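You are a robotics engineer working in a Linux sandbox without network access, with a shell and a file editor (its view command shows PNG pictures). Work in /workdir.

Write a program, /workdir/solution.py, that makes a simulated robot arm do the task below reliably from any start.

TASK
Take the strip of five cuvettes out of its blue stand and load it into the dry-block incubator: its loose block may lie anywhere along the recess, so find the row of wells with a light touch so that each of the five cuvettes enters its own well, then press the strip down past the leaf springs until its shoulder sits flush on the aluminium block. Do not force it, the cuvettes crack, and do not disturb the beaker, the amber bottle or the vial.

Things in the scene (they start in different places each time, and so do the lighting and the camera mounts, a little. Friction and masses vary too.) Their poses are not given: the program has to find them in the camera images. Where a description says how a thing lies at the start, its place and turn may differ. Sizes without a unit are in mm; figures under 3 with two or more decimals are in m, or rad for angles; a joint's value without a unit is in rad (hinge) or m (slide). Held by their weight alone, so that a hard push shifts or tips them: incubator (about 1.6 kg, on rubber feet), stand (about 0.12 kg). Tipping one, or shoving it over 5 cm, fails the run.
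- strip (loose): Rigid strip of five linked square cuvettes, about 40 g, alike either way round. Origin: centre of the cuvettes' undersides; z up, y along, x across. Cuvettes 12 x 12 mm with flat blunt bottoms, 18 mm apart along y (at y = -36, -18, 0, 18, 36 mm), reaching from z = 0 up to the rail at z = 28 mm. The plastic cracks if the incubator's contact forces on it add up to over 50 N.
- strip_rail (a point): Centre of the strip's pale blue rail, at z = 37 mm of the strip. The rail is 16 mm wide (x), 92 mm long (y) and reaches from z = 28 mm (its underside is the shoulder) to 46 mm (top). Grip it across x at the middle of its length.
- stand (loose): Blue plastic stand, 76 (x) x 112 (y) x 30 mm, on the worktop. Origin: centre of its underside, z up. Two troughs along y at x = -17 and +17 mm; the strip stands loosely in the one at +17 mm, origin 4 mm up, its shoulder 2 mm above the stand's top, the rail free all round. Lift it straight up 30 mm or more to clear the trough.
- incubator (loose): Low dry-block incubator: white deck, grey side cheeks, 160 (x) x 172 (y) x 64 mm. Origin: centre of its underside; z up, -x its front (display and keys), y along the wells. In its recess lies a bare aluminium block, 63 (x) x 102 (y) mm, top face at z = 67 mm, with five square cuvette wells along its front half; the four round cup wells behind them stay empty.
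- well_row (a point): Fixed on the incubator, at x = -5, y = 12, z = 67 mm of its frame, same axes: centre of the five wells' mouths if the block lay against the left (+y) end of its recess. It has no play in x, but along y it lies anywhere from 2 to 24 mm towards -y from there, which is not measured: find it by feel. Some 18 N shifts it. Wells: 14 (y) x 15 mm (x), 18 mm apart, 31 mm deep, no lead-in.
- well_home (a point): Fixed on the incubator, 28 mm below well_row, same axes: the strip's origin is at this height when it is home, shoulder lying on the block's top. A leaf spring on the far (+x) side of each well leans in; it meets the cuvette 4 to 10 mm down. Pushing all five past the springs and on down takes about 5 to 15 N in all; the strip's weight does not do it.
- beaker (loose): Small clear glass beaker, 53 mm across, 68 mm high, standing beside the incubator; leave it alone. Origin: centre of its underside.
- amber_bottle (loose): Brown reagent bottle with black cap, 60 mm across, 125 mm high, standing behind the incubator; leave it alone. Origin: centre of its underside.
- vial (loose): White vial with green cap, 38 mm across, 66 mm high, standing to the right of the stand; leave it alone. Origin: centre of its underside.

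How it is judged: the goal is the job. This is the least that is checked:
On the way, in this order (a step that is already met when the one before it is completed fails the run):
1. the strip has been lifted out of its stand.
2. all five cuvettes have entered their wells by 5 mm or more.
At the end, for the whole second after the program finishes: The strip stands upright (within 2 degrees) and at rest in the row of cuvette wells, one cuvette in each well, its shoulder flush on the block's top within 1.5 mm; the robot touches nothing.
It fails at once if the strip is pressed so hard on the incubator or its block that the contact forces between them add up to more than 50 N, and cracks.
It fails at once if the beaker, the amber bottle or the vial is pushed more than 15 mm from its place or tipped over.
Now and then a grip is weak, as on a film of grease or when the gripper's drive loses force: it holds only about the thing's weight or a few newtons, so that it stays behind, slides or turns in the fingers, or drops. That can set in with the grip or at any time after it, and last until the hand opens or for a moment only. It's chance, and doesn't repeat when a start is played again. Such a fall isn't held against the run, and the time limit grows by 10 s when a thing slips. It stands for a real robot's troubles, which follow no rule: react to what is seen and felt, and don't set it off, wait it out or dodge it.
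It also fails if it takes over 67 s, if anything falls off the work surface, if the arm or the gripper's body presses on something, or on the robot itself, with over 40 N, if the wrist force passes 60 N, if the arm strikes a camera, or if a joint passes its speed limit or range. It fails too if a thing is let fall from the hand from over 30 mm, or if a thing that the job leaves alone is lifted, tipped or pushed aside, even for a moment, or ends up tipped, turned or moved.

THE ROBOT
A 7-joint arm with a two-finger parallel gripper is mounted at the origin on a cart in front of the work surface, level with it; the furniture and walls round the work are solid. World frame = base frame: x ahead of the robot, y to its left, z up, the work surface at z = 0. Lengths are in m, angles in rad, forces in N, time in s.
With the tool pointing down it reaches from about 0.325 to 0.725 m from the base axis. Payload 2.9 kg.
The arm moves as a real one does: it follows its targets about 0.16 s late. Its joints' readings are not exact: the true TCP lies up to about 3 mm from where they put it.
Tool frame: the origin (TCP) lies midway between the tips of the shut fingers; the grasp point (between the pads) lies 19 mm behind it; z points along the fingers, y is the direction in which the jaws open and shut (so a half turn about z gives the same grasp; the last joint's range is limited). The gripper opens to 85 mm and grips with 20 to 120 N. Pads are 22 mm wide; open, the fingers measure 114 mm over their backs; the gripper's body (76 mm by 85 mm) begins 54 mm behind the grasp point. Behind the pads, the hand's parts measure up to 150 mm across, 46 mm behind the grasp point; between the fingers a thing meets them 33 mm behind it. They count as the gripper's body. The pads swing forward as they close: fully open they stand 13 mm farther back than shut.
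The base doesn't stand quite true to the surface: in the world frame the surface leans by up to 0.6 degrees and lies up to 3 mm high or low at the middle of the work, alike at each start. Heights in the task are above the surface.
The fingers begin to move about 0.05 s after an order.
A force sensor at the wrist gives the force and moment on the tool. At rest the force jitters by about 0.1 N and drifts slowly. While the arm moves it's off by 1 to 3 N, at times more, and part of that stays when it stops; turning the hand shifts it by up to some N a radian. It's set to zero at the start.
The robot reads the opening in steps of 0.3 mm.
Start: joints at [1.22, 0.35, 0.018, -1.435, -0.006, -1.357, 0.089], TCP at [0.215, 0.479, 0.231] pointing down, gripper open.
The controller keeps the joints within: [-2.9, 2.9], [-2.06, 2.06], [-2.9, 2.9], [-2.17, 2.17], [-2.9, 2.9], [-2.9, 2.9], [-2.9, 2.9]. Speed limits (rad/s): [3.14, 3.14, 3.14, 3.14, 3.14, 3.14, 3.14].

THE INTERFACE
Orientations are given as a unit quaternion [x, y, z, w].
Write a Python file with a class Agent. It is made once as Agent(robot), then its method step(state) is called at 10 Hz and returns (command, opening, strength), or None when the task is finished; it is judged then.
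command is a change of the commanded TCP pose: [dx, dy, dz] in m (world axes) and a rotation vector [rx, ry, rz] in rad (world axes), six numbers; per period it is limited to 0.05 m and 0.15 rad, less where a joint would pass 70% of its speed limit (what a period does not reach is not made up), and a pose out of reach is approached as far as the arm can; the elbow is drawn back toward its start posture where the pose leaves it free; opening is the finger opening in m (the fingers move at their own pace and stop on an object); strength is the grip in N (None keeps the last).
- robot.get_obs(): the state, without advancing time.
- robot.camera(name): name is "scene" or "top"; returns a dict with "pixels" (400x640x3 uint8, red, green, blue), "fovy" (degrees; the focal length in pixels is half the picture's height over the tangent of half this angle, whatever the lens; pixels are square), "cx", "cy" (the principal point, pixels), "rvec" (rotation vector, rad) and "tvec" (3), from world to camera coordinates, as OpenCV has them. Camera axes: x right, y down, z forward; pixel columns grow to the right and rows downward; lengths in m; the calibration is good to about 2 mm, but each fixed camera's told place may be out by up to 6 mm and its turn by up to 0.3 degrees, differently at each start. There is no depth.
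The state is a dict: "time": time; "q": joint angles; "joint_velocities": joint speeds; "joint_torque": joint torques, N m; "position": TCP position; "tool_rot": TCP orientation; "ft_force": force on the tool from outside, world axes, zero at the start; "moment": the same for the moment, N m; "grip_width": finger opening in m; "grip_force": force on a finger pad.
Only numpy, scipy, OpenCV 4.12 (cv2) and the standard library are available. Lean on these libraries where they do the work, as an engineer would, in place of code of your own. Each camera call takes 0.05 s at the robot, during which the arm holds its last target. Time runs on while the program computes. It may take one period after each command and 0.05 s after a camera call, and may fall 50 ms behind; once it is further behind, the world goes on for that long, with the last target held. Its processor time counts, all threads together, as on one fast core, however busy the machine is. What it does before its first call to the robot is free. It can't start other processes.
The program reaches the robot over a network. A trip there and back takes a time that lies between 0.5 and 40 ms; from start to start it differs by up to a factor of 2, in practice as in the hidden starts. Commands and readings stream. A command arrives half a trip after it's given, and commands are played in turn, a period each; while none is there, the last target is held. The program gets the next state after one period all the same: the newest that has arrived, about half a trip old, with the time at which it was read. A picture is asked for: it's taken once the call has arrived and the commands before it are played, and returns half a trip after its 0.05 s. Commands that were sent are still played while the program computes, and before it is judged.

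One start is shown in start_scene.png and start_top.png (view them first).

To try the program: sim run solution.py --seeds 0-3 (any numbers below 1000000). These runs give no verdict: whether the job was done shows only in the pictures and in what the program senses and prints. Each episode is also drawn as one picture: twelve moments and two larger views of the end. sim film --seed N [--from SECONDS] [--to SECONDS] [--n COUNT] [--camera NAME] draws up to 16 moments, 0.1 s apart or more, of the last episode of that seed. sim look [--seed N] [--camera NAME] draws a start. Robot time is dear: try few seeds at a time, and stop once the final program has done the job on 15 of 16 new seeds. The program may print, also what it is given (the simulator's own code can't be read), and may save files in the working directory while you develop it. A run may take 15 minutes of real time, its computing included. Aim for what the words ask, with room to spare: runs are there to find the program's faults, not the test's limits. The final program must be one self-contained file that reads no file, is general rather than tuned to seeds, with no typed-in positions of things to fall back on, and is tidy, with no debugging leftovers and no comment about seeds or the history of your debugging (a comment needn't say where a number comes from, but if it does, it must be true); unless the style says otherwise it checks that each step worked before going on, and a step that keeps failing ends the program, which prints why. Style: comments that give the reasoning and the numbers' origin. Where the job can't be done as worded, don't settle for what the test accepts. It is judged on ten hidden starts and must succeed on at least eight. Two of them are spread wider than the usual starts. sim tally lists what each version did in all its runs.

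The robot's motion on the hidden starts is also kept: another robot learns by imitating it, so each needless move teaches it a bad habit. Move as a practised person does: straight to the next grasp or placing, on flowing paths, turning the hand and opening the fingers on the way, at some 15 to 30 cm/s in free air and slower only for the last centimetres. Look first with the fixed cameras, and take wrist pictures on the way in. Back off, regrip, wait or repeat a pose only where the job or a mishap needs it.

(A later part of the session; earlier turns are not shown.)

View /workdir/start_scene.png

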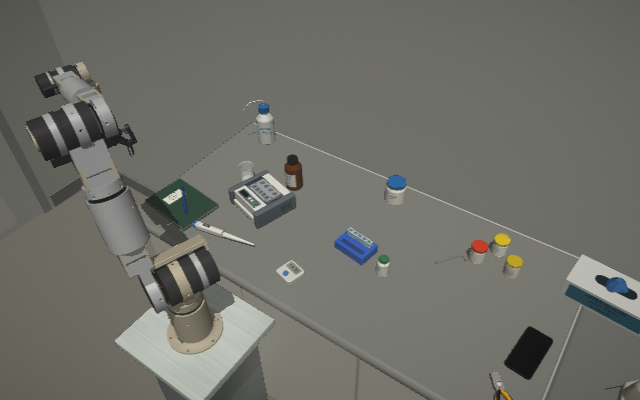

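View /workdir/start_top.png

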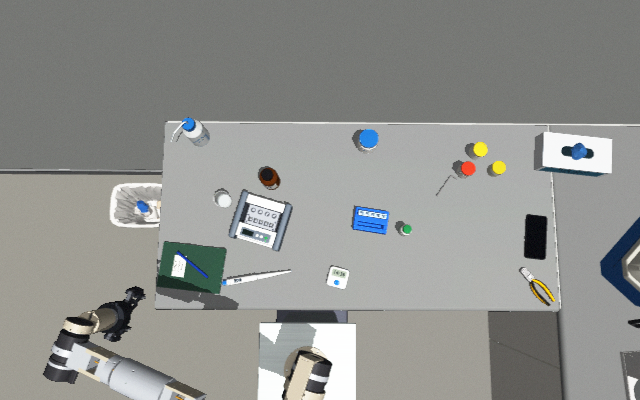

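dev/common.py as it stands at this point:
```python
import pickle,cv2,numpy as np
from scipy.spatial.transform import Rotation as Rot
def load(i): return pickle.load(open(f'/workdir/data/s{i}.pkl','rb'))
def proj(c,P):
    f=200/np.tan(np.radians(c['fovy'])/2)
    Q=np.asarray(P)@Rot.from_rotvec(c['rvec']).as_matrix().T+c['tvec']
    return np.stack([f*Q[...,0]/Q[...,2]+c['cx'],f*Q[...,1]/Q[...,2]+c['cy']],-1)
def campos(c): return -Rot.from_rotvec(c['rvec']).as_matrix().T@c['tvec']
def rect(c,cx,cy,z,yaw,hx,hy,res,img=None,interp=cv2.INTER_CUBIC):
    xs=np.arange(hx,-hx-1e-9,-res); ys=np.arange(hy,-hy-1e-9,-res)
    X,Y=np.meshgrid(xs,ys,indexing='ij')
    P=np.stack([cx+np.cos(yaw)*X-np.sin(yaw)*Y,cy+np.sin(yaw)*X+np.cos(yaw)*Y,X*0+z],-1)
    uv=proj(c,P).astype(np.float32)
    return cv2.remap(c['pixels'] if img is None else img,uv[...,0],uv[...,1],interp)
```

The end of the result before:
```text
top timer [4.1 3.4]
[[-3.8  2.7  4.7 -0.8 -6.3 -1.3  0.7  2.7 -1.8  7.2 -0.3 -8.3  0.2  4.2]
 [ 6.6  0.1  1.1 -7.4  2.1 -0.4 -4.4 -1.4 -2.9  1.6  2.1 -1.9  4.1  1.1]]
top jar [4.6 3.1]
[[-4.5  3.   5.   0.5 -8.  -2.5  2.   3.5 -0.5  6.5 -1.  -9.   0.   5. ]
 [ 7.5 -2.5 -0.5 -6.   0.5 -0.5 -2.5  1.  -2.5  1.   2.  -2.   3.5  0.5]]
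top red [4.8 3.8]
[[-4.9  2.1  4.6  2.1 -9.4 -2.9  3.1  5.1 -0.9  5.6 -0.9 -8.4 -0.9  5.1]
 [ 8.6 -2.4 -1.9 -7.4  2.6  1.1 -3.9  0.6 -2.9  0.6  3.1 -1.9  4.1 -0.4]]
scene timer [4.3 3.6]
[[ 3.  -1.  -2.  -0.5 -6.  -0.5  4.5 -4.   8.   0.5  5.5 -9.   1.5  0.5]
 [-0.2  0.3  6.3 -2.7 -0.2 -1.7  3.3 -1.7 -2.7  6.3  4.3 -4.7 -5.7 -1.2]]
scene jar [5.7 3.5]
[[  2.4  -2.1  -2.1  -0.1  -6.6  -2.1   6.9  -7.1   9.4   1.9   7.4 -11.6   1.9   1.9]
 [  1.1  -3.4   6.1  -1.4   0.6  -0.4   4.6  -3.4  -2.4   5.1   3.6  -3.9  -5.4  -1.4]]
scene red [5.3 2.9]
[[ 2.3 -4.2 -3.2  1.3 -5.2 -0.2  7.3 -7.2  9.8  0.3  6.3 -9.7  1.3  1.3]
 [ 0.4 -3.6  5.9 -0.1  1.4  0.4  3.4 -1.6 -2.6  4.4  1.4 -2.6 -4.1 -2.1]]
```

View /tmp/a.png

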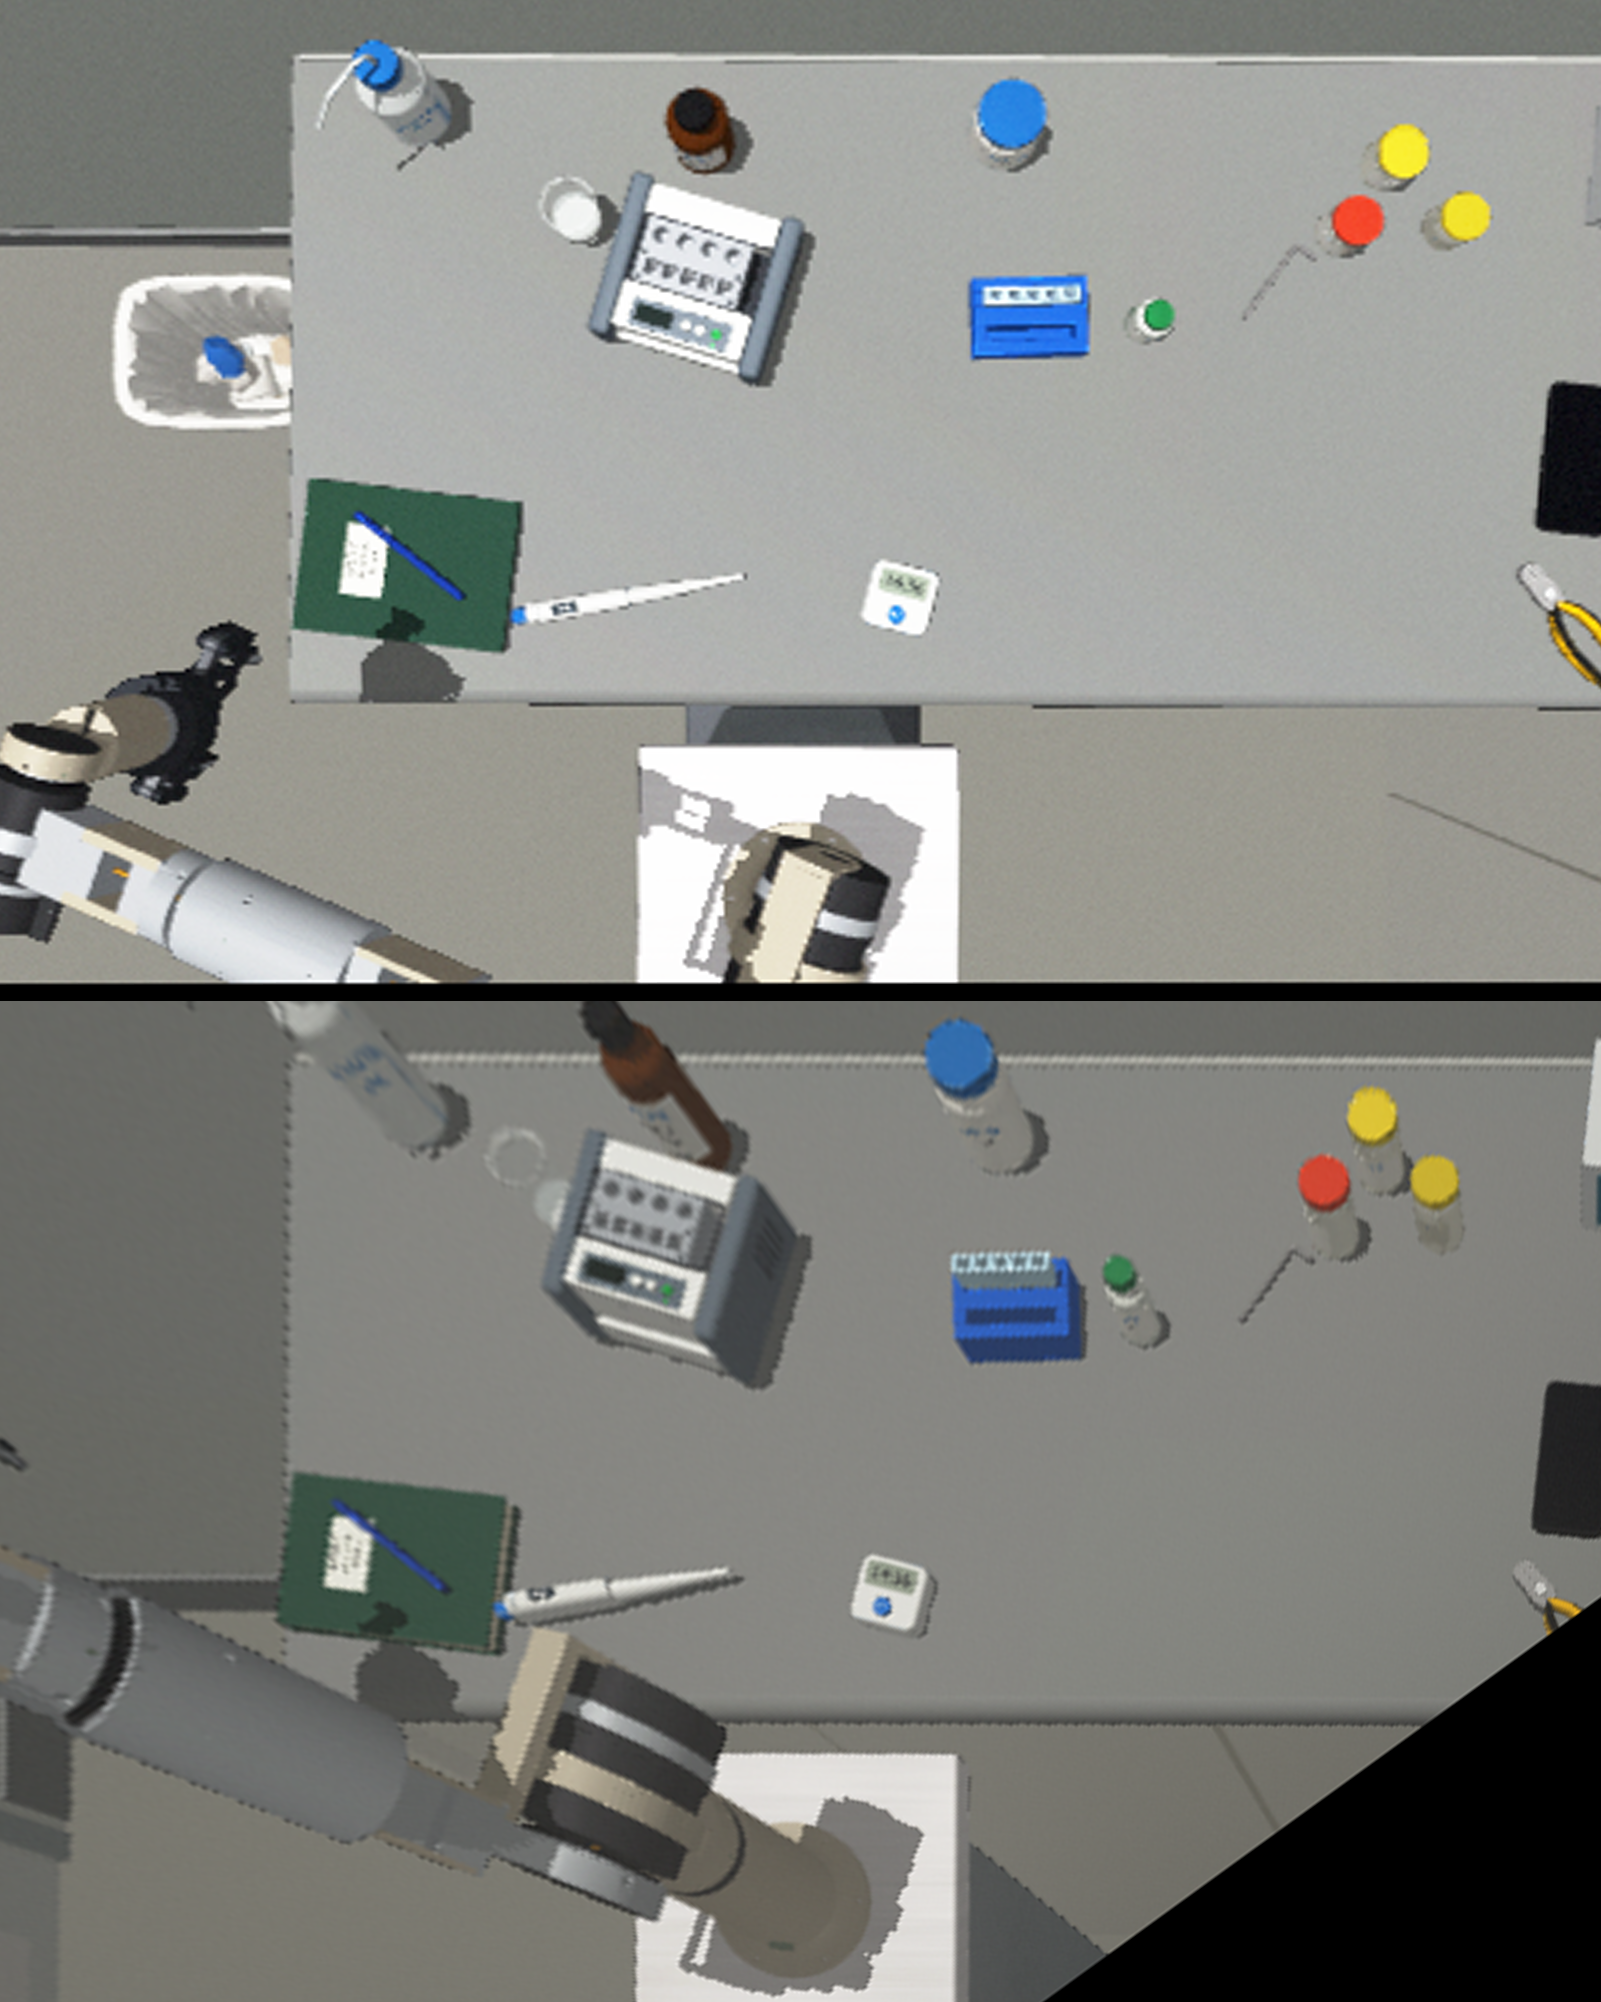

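```bash
cd /workdir; sim look --seed 1 --camera foo; cat > dev/avg.py <<'E'
from common import *
from scipy.optimize import minimize
def gray(c): return c['pixels'].astype(np.float32)
def ncc(a,b):
    a=a-a.mean();b=b-b.mean();return (a*b).sum()/np.sqrt((a*a).sum()*(b*b).sum())
def find(c,T,z,hx,hy):
    best=(-1,)
    for yaw in np.radians(np.arange(-35,36,5)):
        im=rect(c,.55,0,z,yaw,.35,.5,.002,gray(c))
        r=cv2.matchTemplate(im,T,cv2.TM_CCOEFF_NORMED);k=np.unravel_index(r.argmax(),r.shape)
        if r.max()>best[0]:
            X=.35-hx-k[0]*.002;Y=.5-hy-k[1]*.002
            best=(r.max(),.55+np.cos(yaw)*X-np.sin(yaw)*Y,np.sin(yaw)*X+np.cos(yaw)*Y,yaw)
    return np.array(best[1:])
def refine(c,T,p,z,hx,hy):
    g=gray(c)
    r=minimize(lambda d:-ncc(rect(c,p[0]+d[0]*1e-3,p[1]+d[1]*1e-3,z,p[2]+d[2]*.02,hx,hy,.002,g),T),np.zeros(3),method='Nelder-Mead',options=dict(initial_simplex=np.vstack([np.zeros(3),np.eye(3)]),xatol=.02))
    return p+r.x*[1e-3,1e-3,.02]
D=[load(i) for i in range(14)]
out={}
ims=[]
for nm,z,hx,hy,p0 in (('inc',.064,.08,.086,(.617,.105,-.25)),('st',.046,.044,.06,(.58,-.223,.02))):
    T=rect(D[1]['top'],p0[0],p0[1],z,p0[2],hx,hy,.002,gray(D[1]['top']))
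    P=[refine(d['top'],T,find(d['top'],T,z,hx,hy),z,hx,hy) for d in D]
    T=np.mean([rect(d['top'],p[0],p[1],z,p[2],hx,hy,.002,gray(d['top'])) for d,p in zip(D,P)],0)
    P=[refine(d['top'],T,p,z,hx,hy) for d,p in zip(D,P)]
    print(np.round(P,3)); out[nm]=P
    ims.append(np.hstack([np.mean([rect(d[cam],p[0],p[1],z,p[2],.1,.1,.00025) for d,p in zip(D,P)],0) for cam in ('top',)]+[rect(D[2]['scene'],P[2][0],P[2][1],z,P[2][2],.1,.1,.00025)]))
pickle.dump(out,open('/tmp/P.pkl','wb'))
cv2.imwrite('/tmp/a.png',np.vstack(ims)[...,::-1])
E
python3 dev/avg.py
```

View /tmp/a.png

```text
[[ 0.499  0.125  0.303]
 [ 0.617  0.105 -0.249]
 [ 0.593  0.041 -0.21 ]
 [ 0.593  0.009  0.084]
 [ 0.588  0.188 -0.221]
 [ 0.627  0.063 -0.099]
 [ 0.581  0.095 -0.026]
 [ 0.567  0.132 -0.13 ]
 [ 0.518  0.231  0.217]
 [ 0.602  0.236  0.203]
 [ 0.614  0.086 -0.179]
 [ 0.595  0.24  -0.248]
 [ 0.611  0.239 -0.166]
 [ 0.611  0.302 -0.111]]
[[ 0.597 -0.107  0.028]
 [ 0.58  -0.223  0.019]
 [ 0.49  -0.143 -0.161]
 [ 0.586 -0.196  0.157]
 [ 0.479 -0.171  0.244]
 [ 0.528 -0.131 -0.323]
 [ 0.58  -0.18   0.126]
 [ 0.437 -0.263  0.19 ]
 [ 0.371 -0.294 -0.291]
 [ 0.649 -0.065 -0.327]
 [ 0.461 -0.225 -0.056]
 [ 0.508 -0.238  0.305]
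 [ 0.557 -0.205  0.261]
 [ 0.615 -0.075  0.281]]
refused: cameras: scene, top
[ WARN:0@14.506] global loadsave.cpp:1063 imwrite_ Unsupported depth image for selected encoder is fallbacked to CV_8U.
```

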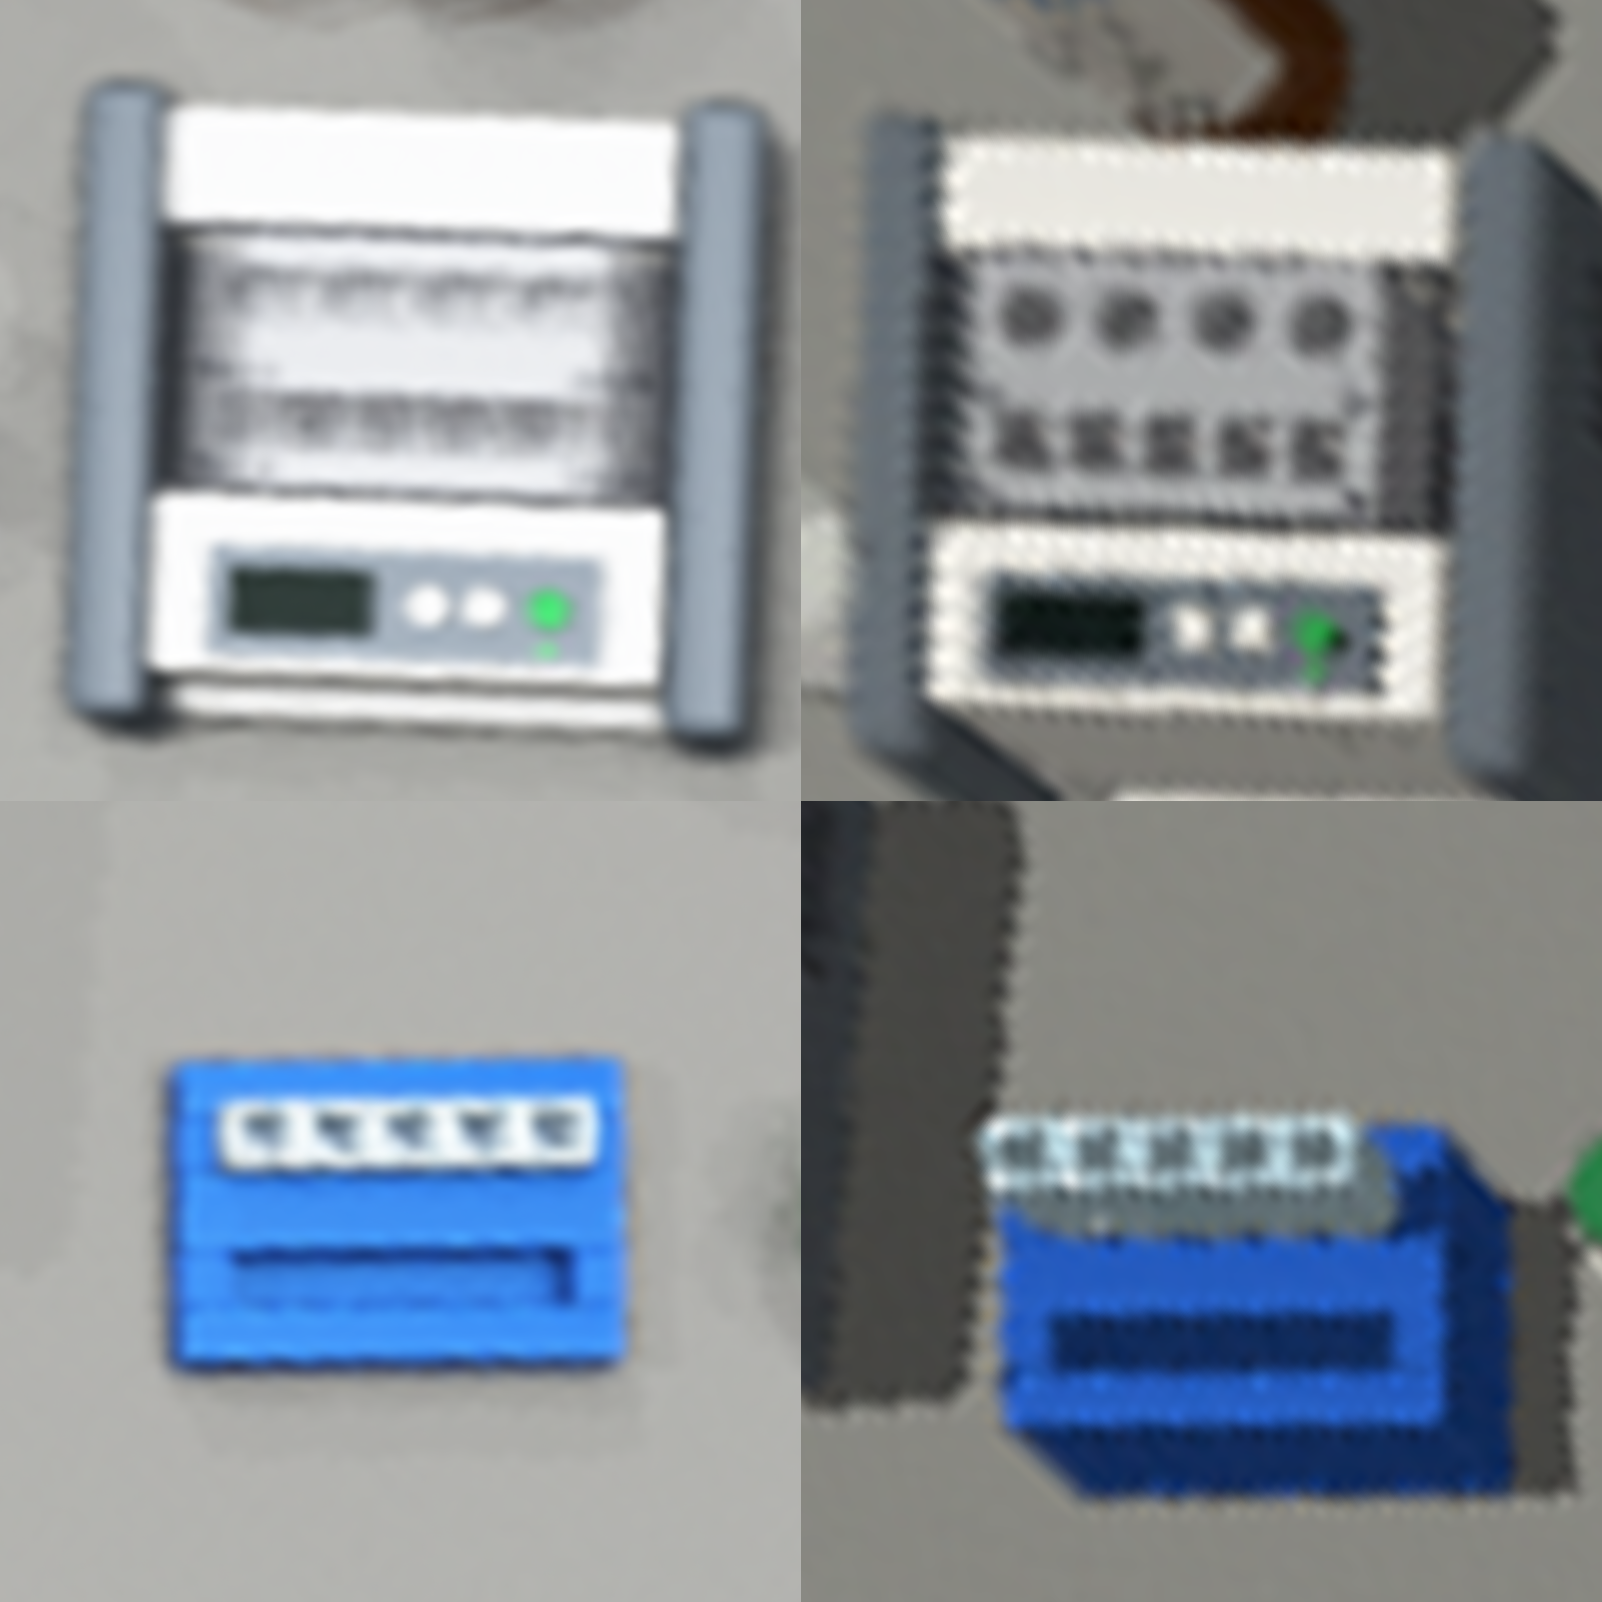

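```bash
cd /workdir; cat > dev/vis.py <<'E'
import numpy as np, cv2
from scipy.optimize import least_squares
from scipy.spatial.transform import Rotation as Rot
MM=1e-3
class View:
    def __init__(s,shot):
        s.rgb=shot['pixels'].astype(np.float32)
        s.R=Rot.from_rotvec(shot['rvec']).as_matrix(); s.t=np.asarray(shot['tvec'])
        s.f=s.rgb.shape[0]/2/np.tan(np.radians(shot['fovy'])/2); s.c=np.array([shot['cx'],shot['cy']])
        s.eye=-s.R.T@s.t
    def project(s,P):
        Q=P@s.R.T+s.t
        return s.f*Q[...,:2]/Q[...,2:]+s.c
    def pixels_in(s,P,grow=0):
        m=np.zeros(s.rgb.shape[:2],np.uint8)
        cv2.fillConvexPoly(m,cv2.convexHull(np.round(s.project(P)).astype(np.int32)),1)
        if grow: m=cv2.dilate(m,np.ones((2*grow+1,)*2,np.uint8))
        return m
def flat(x0,x1,y0,y1,z): return np.array([[x0,y0,z],[x1,y0,z],[x1,y1,z],[x0,y1,z]],float)
def patch(x,y,dx,dy,z): return flat(x-dx/2,x+dx/2,y-dy/2,y+dy/2,z)
def box(nm,x0,x1,y0,y1,z0,z1):
    lo,hi=flat(x0,x1,y0,y1,z0),flat(x0,x1,y0,y1,z1)
    return [(f'{nm}{i}',np.array([lo[i],lo[(i+1)%4],hi[(i+1)%4],hi[i]])) for i in range(4)]+[(nm,hi)]
def cover(uv,quads,blur=1.5):
    e=np.roll(quads,-1,1)-quads
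    n=np.stack([e[...,1],-e[...,0]],-1)/(np.linalg.norm(e,axis=-1,keepdims=True)+1e-9)
    area=(quads[...,0]*e[...,1]-quads[...,1]*e[...,0]).sum(1)
    d=(n.astype(np.float32)@uv-(n*quads).sum(-1,keepdims=True).astype(np.float32))
    d=np.clip(d/blur*.75+.5,0,1); d=d*d*(3-2*d)
    c=np.clip(d[:,0]+d[:,2]-1,0,1)*np.clip(d[:,1]+d[:,3]-1,0,1)
    return c*(area<0)[:,None]
def layers(view,uv,names,quads,blur=1.5):
    c=cover(uv,view.project(quads),blur)
    ids={n:i for i,n in enumerate(dict.fromkeys(names))}
    A=np.zeros((len(ids)+1,uv.shape[1]),np.float32); left=np.ones(uv.shape[1],np.float32)
    for n,k in zip(names[::-1],c[::-1]):
        w=k*left; A[ids[n]]+=w; left-=w
    A[-1]=left
    return A
def resid(A,obs):
    A=A.astype(float)
    col=np.linalg.solve(A@A.T+1e-3*np.eye(len(A)),A@obs)
    return A.T@col-obs
def place(q,p,z=0):
    c,s=np.cos(p[2]),np.sin(p[2])
    return (q@np.array([[c,s,0],[-s,c,0],[0,0,1]])+[p[0],p[1],z])*MM
G=dict(h=60,r0=46,r1=74,f0=-66,f1=-22,dy=64,p0=-62,p1=-35,py=49,d0=-55,d1=-40,dy0=11,dy1=46,b0=-19,b1=44,cx=29,cp=24,cd=12,ch=64,wx=15,wy=14,by=51)
def inc(g,s):
    g=type('g',(),g)
    F=box('deck',g.r0,g.r1,-g.dy,g.dy,30,g.h)[-1:]+[('cheek',flat(-80,80,g.dy,86,g.ch))]
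    F+=box('block',g.b0,g.b1,s-g.by,s+g.by,55,67)
    F+=[('well',patch(-5,s+18*k,g.wx,g.wy,67)) for k in range(-2,3)]
    F+=[('cup',patch(g.cx,s+g.cp*k,g.cd,g.cd,67)) for k in (-1.5,-.5,.5,1.5)]
    F+=[('deck',flat(g.f0,g.f1,-g.dy,g.dy,g.h)),('panel',flat(g.p0,g.p1,-g.py,g.py,g.h)),('lcd',flat(g.d0,g.d1,g.dy0,g.dy1,g.h))]
    F+=[('deck',patch(-48,y,9,9,g.h+1)) for y in (-3,-18)]
    F+=[('cheek',flat(-80,80,-86,-g.dy,g.ch))]
    return [f[0] for f in F],np.array([f[1] for f in F])
E
cat > dev/fitinc.py <<'E'
from common import *
from vis import *
import time
np.set_printoptions(precision=2,suppress=True,linewidth=200)
P=pickle.load(open('/tmp/P.pkl','rb'))['inc']
items=[]
def res(it,g,p):
    n,q=inc(g,p[3]); return resid(layers(it['v'],it['uv'],n,place(q,[p[0],p[1],p[2]/100])),it['obs']).ravel()
def setup(it):
    p=it['p'];m=it['v'].pixels_in(place(flat(-63,71,-70,70,62),[p[0],p[1],p[2]/100]))
    r,c=np.nonzero(m); it['uv']=np.array([c,r],np.float32); it['obs']=it['v'].rgb[r,c].mean(1,keepdims=True)
def fit(it,g):
    p0=it['p'].copy()
    r=least_squares(lambda d:res(it,g,p0+d-1),np.ones(4),diff_step=.05,loss='soft_l1',f_scale=15,max_nfev=15); it['p']=p0+r.x-1; it['c']=np.sqrt(np.mean(r.fun**2))
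for i in range(14):
    d=load(i)
    for cam in ('top','scene'):
        it=dict(v=View(d[cam]),p=np.array([P[i][0]*1e3-3,P[i][1]*1e3-4,P[i][2]*100-3,0]) if cam=='top' else items[-1]['p'].copy()); setup(it)
        if cam=='top': it['p'][3]=min(range(-14,12,2),key=lambda s:np.sum(res(it,G,[*it['p'][:3],s])**2))
        else: it['p']=min((it['p']+[a,b,0,0] for a in range(-15,16,3) for b in range(-15,16,3)),key=lambda p:np.sum(res(it,G,p)**2))
        setup(it);fit(it,G);setup(it);items.append(it)
keys=[k for k in G if k not in('wx','wy')]
g=dict(G)
from scipy.sparse import lil_matrix
for rep in range(2):
    N=[len(it['obs']) for it in items]; S=np.zeros((sum(N),len(keys)+4*len(items)),bool); S[:,:len(keys)]=1
    o=0
    for k,n in enumerate(N): S[o:o+n,len(keys)+4*k:len(keys)+4*k+4]=1;o+=n
    x0=np.r_[[g[k] for k in keys],np.concatenate([it['p'] for it in items])]
    def F(d):
        x=x0+d-1; gg=dict(g,**dict(zip(keys,x)))
        return np.concatenate([res(it,gg,x[len(keys)+4*k:][:4]) for k,it in enumerate(items)])
    r=least_squares(F,np.ones(len(x0)),diff_step=.05,jac_sparsity=S,loss='soft_l1',f_scale=15,max_nfev=12)
    x=x0+r.x-1; g.update(zip(keys,x))
    for k,it in enumerate(items): it['p']=x[len(keys)+4*k:][:4]; setup(it); fit(it,g)
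    print({k:round(float(v),1) for k,v in g.items()})
for a,b in zip(items[::2],items[1::2]): print(a['p'],b['p']-a['p'],round(a['c'],1),round(b['c'],1))
ims=[]
for it in items[:12]:
    r=res(it,g,it['p']);u=it['uv'].astype(int);a=np.zeros((400,640,2));a[u[1],u[0],0]=it['obs'][:,0];a[u[1],u[0],1]=it['obs'][:,0]+r
    c=u.mean(1).astype(int);a=a[c[1]-30:c[1]+30,c[0]-35:c[0]+35];ims.append(np.hstack([a[...,0],a[...,1]]))
cv2.imwrite('/tmp/a.png',cv2.resize(np.vstack([np.hstack(ims[i:i+2]) for i in range(0,12,2)]).clip(0,255).astype(np.uint8),None,fx=5,fy=5,interpolation=0))
E
time python3 dev/fitinc.py
```

View /tmp/a.png

```text
{'h': 65.3, 'r0': 43.4, 'r1': 73.5, 'f0': -70.0, 'f1': -23.9, 'dy': 64.8, 'p0': -64.5, 'p1': -36.5, 'py': 49.6, 'd0': -58.4, 'd1': -41.9, 'dy0': 9.0, 'dy1': 45.2, 'b0': -19.6, 'b1': 41.4, 'cx': 26.9, 'cp': 24.0, 'cd': 13.4, 'ch': 66.7, 'wx': 15.0, 'wy': 14.0, 'by': 51.2}
{'h': 65.6, 'r0': 43.3, 'r1': 73.6, 'f0': -71.1, 'f1': -24.0, 'dy': 64.8, 'p0': -64.6, 'p1': -36.6, 'py': 49.6, 'd0': -58.5, 'd1': -42.0, 'dy0': 9.0, 'dy1': 45.2, 'b0': -19.6, 'b1': 41.3, 'cx': 26.9, 'cp': 24.0, 'cd': 13.3, 'ch': 67.0, 'wx': 15.0, 'wy': 14.0, 'by': 51.3}
[499.02 121.02  26.92  -4.83] [ 7.47 -5.42 -0.12  1.73] 18.2 14.6
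[614.71 100.11 -29.09   6.96] [-3.9   0.14 -0.75  1.67] 18.7 12.1
[591.14  37.49 -24.17   1.78] [-7.1   5.99 -0.46  1.9 ] 17.3 12.9
[592.62   5.91   5.29  -9.61] [-0.89  4.43 -0.12  1.67] 20.7 15.0
[586.24 184.78 -25.61   2.5 ] [-2.56  0.39  0.62  2.31] 21.9 13.0
[625.63  59.88 -12.89 -10.04] [-1.13  0.37  0.27  2.04] 20.9 15.8
[580.01  88.47  -7.11  10.51] [ 4.27  8.25 -0.29  1.91] 18.4 14.2
[565.97 129.47 -16.05  -3.91] [-6.76 -2.76 -0.86  1.45] 21.2 15.0
[517.76 224.76  17.34   8.28] [ 7.64  0.1  -0.01  0.97] 22.2 15.3
[602.56 231.78  16.46   4.85] [-5.06  7.77  0.14  1.1 ] 19.3 17.4
[613.11  83.3  -21.06  -0.27] [ 8.01  3.02 -0.7   2.63] 17.1 11.6
[593.21 236.48 -28.1   -7.83] [-3.9  -4.   -0.4   1.78] 16.0 13.3
[609.9  236.48 -19.49  -2.64] [-1.21 -9.74 -0.35  1.79] 21.3 13.4
[610.04 299.26 -14.54  -8.57] [-4.15 -2.41 -0.37  1.28] 16.9 12.9

real	0m14.610s
user	0m24.159s
sys	0m0.536s
```

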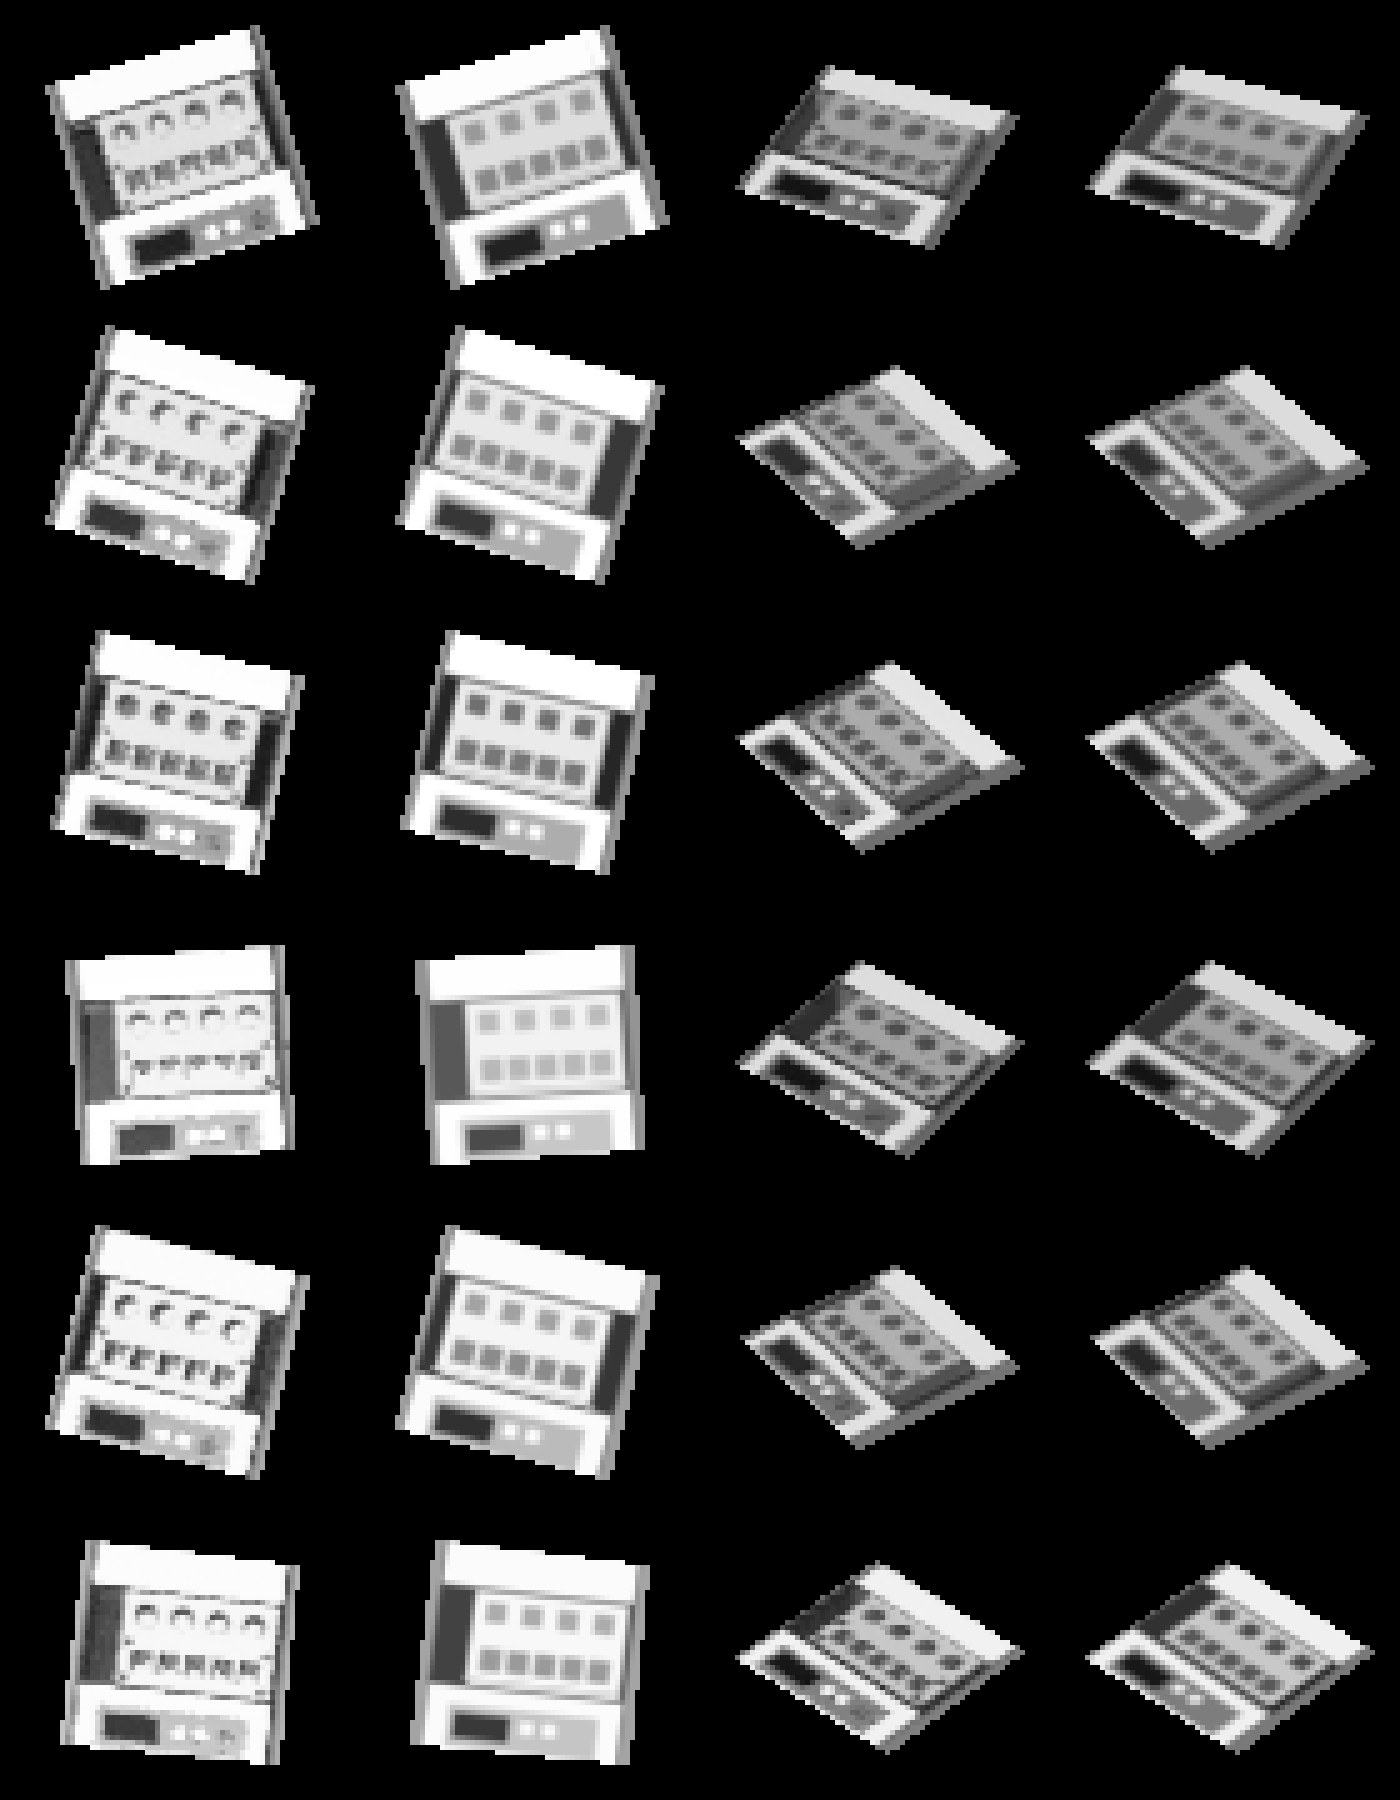

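```bash
cd /workdir; export OMP_NUM_THREADS=1; python3 - <<'E'
s=open('dev/fitinc.py').read()
s=s.replace("keys=[k for k in G if k not in('wx','wy')]","keys=[k for k in G if k not in('wx','wy','h','ch','b0','b1','by','cx','cp','f0')]")
s=s.replace("g=dict(G)","import sys;g=dict(G,h=float(sys.argv[1]),ch=64,b0=-20.5,b1=42.5,cx=27,f0=-70)")
s=s.replace("for a,b in zip(items[::2],items[1::2]): print(a['p'],b['p']-a['p'],round(a['c'],1),round(b['c'],1))","dd=np.array([b['p']-a['p'] for a,b in zip(items[::2],items[1::2])]);print(sys.argv[1],dd.mean(0),dd.std(0),np.mean([i['c'] for i in items]))")
open('dev/fitinc2.py','w').write(s)
E
for h in 60 62 63 64; do python3 dev/fitinc2.py $h | tail -2 & done; wait
cat >> dev/vis.py <<'E'
GS=dict(tx=15,ty=87,hole=10,hy=10)
def strip(g):
    g=type('g',(),g)
    F=box('rail',-8,8,-46,46,28,46)+[('hole',patch(0,18*k,g.hole,g.hy,46)) for k in range(-2,3)]
    return [f[0] for f in F],np.array([f[1] for f in F])
def stand(g):
    g=type('g',(),g)
    F=box('stand',-38,38,-56,56,0,30)+[('trough',patch(-17,0,g.tx,g.ty,30))]
    return [f[0] for f in F],np.array([f[1] for f in F])
E
cat > dev/fitst.py <<'E'
from common import *
from vis import *
np.set_printoptions(precision=2,suppress=True,linewidth=200)
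P=pickle.load(open('/tmp/P.pkl','rb'))['st']
items=[]
def res(it,g,p):
    n,q=stand(g);n2,q2=strip(g)
    q2=place(q2,[17+p[3],p[4],p[5]/100],4)/MM
    return resid(layers(it['v'],it['uv'],n+n2,place(np.concatenate([q,q2]),[p[0],p[1],p[2]/100])),it['obs']).ravel()
def setup(it):
    p=it['p'];m=it['v'].pixels_in(place(np.concatenate([stand(GS)[1],strip(GS)[1]+[17,0,4]]).reshape(-1,3),[p[0],p[1],p[2]/100]),2)
    r,c=np.nonzero(m); it['uv']=np.array([c,r],np.float32); x=it['v'].rgb[r,c]; it['obs']=np.stack([x[:,2]-x[:,0],.6*x[:,1]],1)
def fit(it,g):
    p0=it['p'].copy()
    r=least_squares(lambda d:res(it,g,p0+d-1),np.ones(6),diff_step=.05,loss='soft_l1',f_scale=10,max_nfev=15); it['p']=p0+r.x-1; it['c']=np.sqrt(np.mean(r.fun**2))
for i in range(14):
    d=load(i)
    for cam in ('top','scene'):
        it=dict(v=View(d[cam]),p=np.array([P[i][0]*1e3,P[i][1]*1e3,P[i][2]*100,0,0,0]) if cam=='top' else items[-1]['p']*[1,1,1,0,0,0]); setup(it)
        it['p']=min((it['p']+[a,b,0,0,0,0] for a in range(-15,16,3) for b in range(-15,16,3)),key=lambda p:np.sum(res(it,GS,p)**2))
        setup(it);fit(it,GS);setup(it);items.append(it)
g=dict(GS);keys=list(g)
for rep in range(2):
    x0=np.array([g[k] for k in keys],float)
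    r=least_squares(lambda d:np.concatenate([res(it,dict(zip(keys,x0+d-1)),it['p']) for it in items[1::2]]),np.ones(4),diff_step=.05,loss='soft_l1',f_scale=10)
    g=dict(zip(keys,x0+r.x-1));print(g)
    for it in items: fit(it,g)
for a,b in zip(items[::2],items[1::2]): print(a['p'],b['p'][:3]-a['p'][:3],b['p'][3:],round(a['c'],1),round(b['c'],1))
E
python3 dev/fitst.py
```

```text
{'h': 63.0, 'r0': 44.9, 'r1': 75.1, 'f0': -70.0, 'f1': -22.6, 'dy': 64.9, 'p0': -63.2, 'p1': -35.1, 'py': 49.7, 'd0': -57.2, 'd1': -40.6, 'dy0': 9.0, 'dy1': 45.3, 'b0': -20.5, 'b1': 42.5, 'cx': 27.0, 'cp': 24.0, 'cd': 13.6, 'ch': 64.0, 'wx': 15.0, 'wy': 14.0, 'by': 51.0}
63 [ 1.07  2.29 -0.21 -0.38] [5.15 4.95 0.4  0.44] 16.866950827004533
{'h': 62.0, 'r0': 45.1, 'r1': 75.4, 'f0': -70.0, 'f1': -22.3, 'dy': 65.0, 'p0': -62.9, 'p1': -34.8, 'py': 49.7, 'd0': -56.9, 'd1': -40.4, 'dy0': 9.1, 'dy1': 45.4, 'b0': -20.5, 'b1': 42.5, 'cx': 27.0, 'cp': 24.0, 'cd': 13.6, 'ch': 64.0, 'wx': 15.0, 'wy': 14.0, 'by': 51.0}
62 [ 1.55  2.73 -0.31 -0.86] [5.15 4.98 0.4  0.49] 17.19845105352545
{'h': 60.0, 'r0': 45.6, 'r1': 76.2, 'f0': -70.0, 'f1': -21.9, 'dy': 65.2, 'p0': -62.4, 'p1': -34.2, 'py': 49.7, 'd0': -56.6, 'd1': -39.9, 'dy0': 9.2, 'dy1': 45.6, 'b0': -20.5, 'b1': 42.5, 'cx': 27.0, 'cp': 24.0, 'cd': 13.7, 'ch': 64.0, 'wx': 15.0, 'wy': 14.0, 'by': 51.0}
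60 [ 2.54  3.65 -0.57 -1.84] [5.19 5.01 0.43 0.62] 18.35999217635871
{'h': 64.0, 'r0': 44.6, 'r1': 74.8, 'f0': -70.0, 'f1': -22.9, 'dy': 64.9, 'p0': -63.6, 'p1': -35.5, 'py': 49.7, 'd0': -57.4, 'd1': -40.8, 'dy0': 8.9, 'dy1': 45.2, 'b0': -20.5, 'b1': 42.5, 'cx': 27.0, 'cp': 24.0, 'cd': 13.6, 'ch': 64.0, 'wx': 15.0, 'wy': 14.0, 'by': 51.0}
64 [ 0.59  1.81 -0.1   0.11] [5.14 4.93 0.4  0.42] 16.721964647353595
{'tx': np.float64(14.634924708983782), 'ty': np.float64(87.16703307844233), 'hole': np.float64(11.981020802606198), 'hy': np.float64(12.716641206747783)}
{'tx': np.float64(14.622768765498568), 'ty': np.float64(87.16634049993303), 'hole': np.float64(11.93626885185312), 'hy': np.float64(12.74649865600533)}
[ 597.05 -108.47    3.48    0.1    -0.27    0.03] [ 8.63 -4.86  0.26] [-1.02 -0.02 -0.53] 16.3 8.4
[ 580.4  -225.92    2.89    0.01    0.62   -0.73] [-2.98  1.47 -0.48] [-0.51  0.28 -0.6 ] 14.9 8.1
[ 489.1  -144.05  -15.34    0.34   -0.01   -0.55] [-5.92  7.53 -0.41] [-0.4  -0.49 -0.09] 17.8 11.4
[ 586.88 -198.49   16.67    0.08    0.48   -0.44] [1.07 7.6  0.5 ] [-0.77  0.38 -0.3 ] 13.9 7.8
[ 477.68 -172.9    25.44   -0.     -0.47    0.16] [2.63 0.65 1.32] [-1.19  0.18 -0.09] 13.2 7.8
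[ 527.62 -131.67  -32.      0.16   -0.19    0.38] [1.7  1.22 0.94] [-0.23  0.11  0.24] 16.5 9.7
[ 580.31 -182.63   12.88   -0.27    0.46    0.05] [5.34 9.94 0.17] [-1.38  0.15  0.85] 14.9 8.0
[ 437.04 -265.75   21.12   -0.22   -0.46    0.24] [-6.41  1.   -0.37] [-0.99  0.08  0.98] 13.1 8.6
[ 369.28 -296.2   -27.8     0.49   -0.29    0.06] [11.65  2.21  0.75] [-0.16  0.18  0.63] 13.6 7.8
[649.23 -65.91 -33.58  -0.39   0.16   0.04] [-4.19  7.43  0.05] [-0.99 -0.55  0.62] 16.6 12.1
[ 460.34 -226.69   -5.25    0.02   -0.34    0.19] [ 8.32  3.47 -0.39] [-0.42  0.18  0.33] 14.0 6.0
[ 508.01 -241.21   31.68    0.32    0.11   -0.42] [0.73 0.51 0.26] [-1.36  0.28 -0.15] 17.2 13.1
[ 557.1  -207.46   27.72   -0.22    0.05   -0.47] [ 3.35 -6.62  0.31] [-0.72  0.37  0.42] 15.0 8.8
[615.79 -76.68  28.68   0.01   0.39  -0.26] [-2.1   0.27  0.23] [-1.16  0.14 -0.36] 12.9 7.9
```

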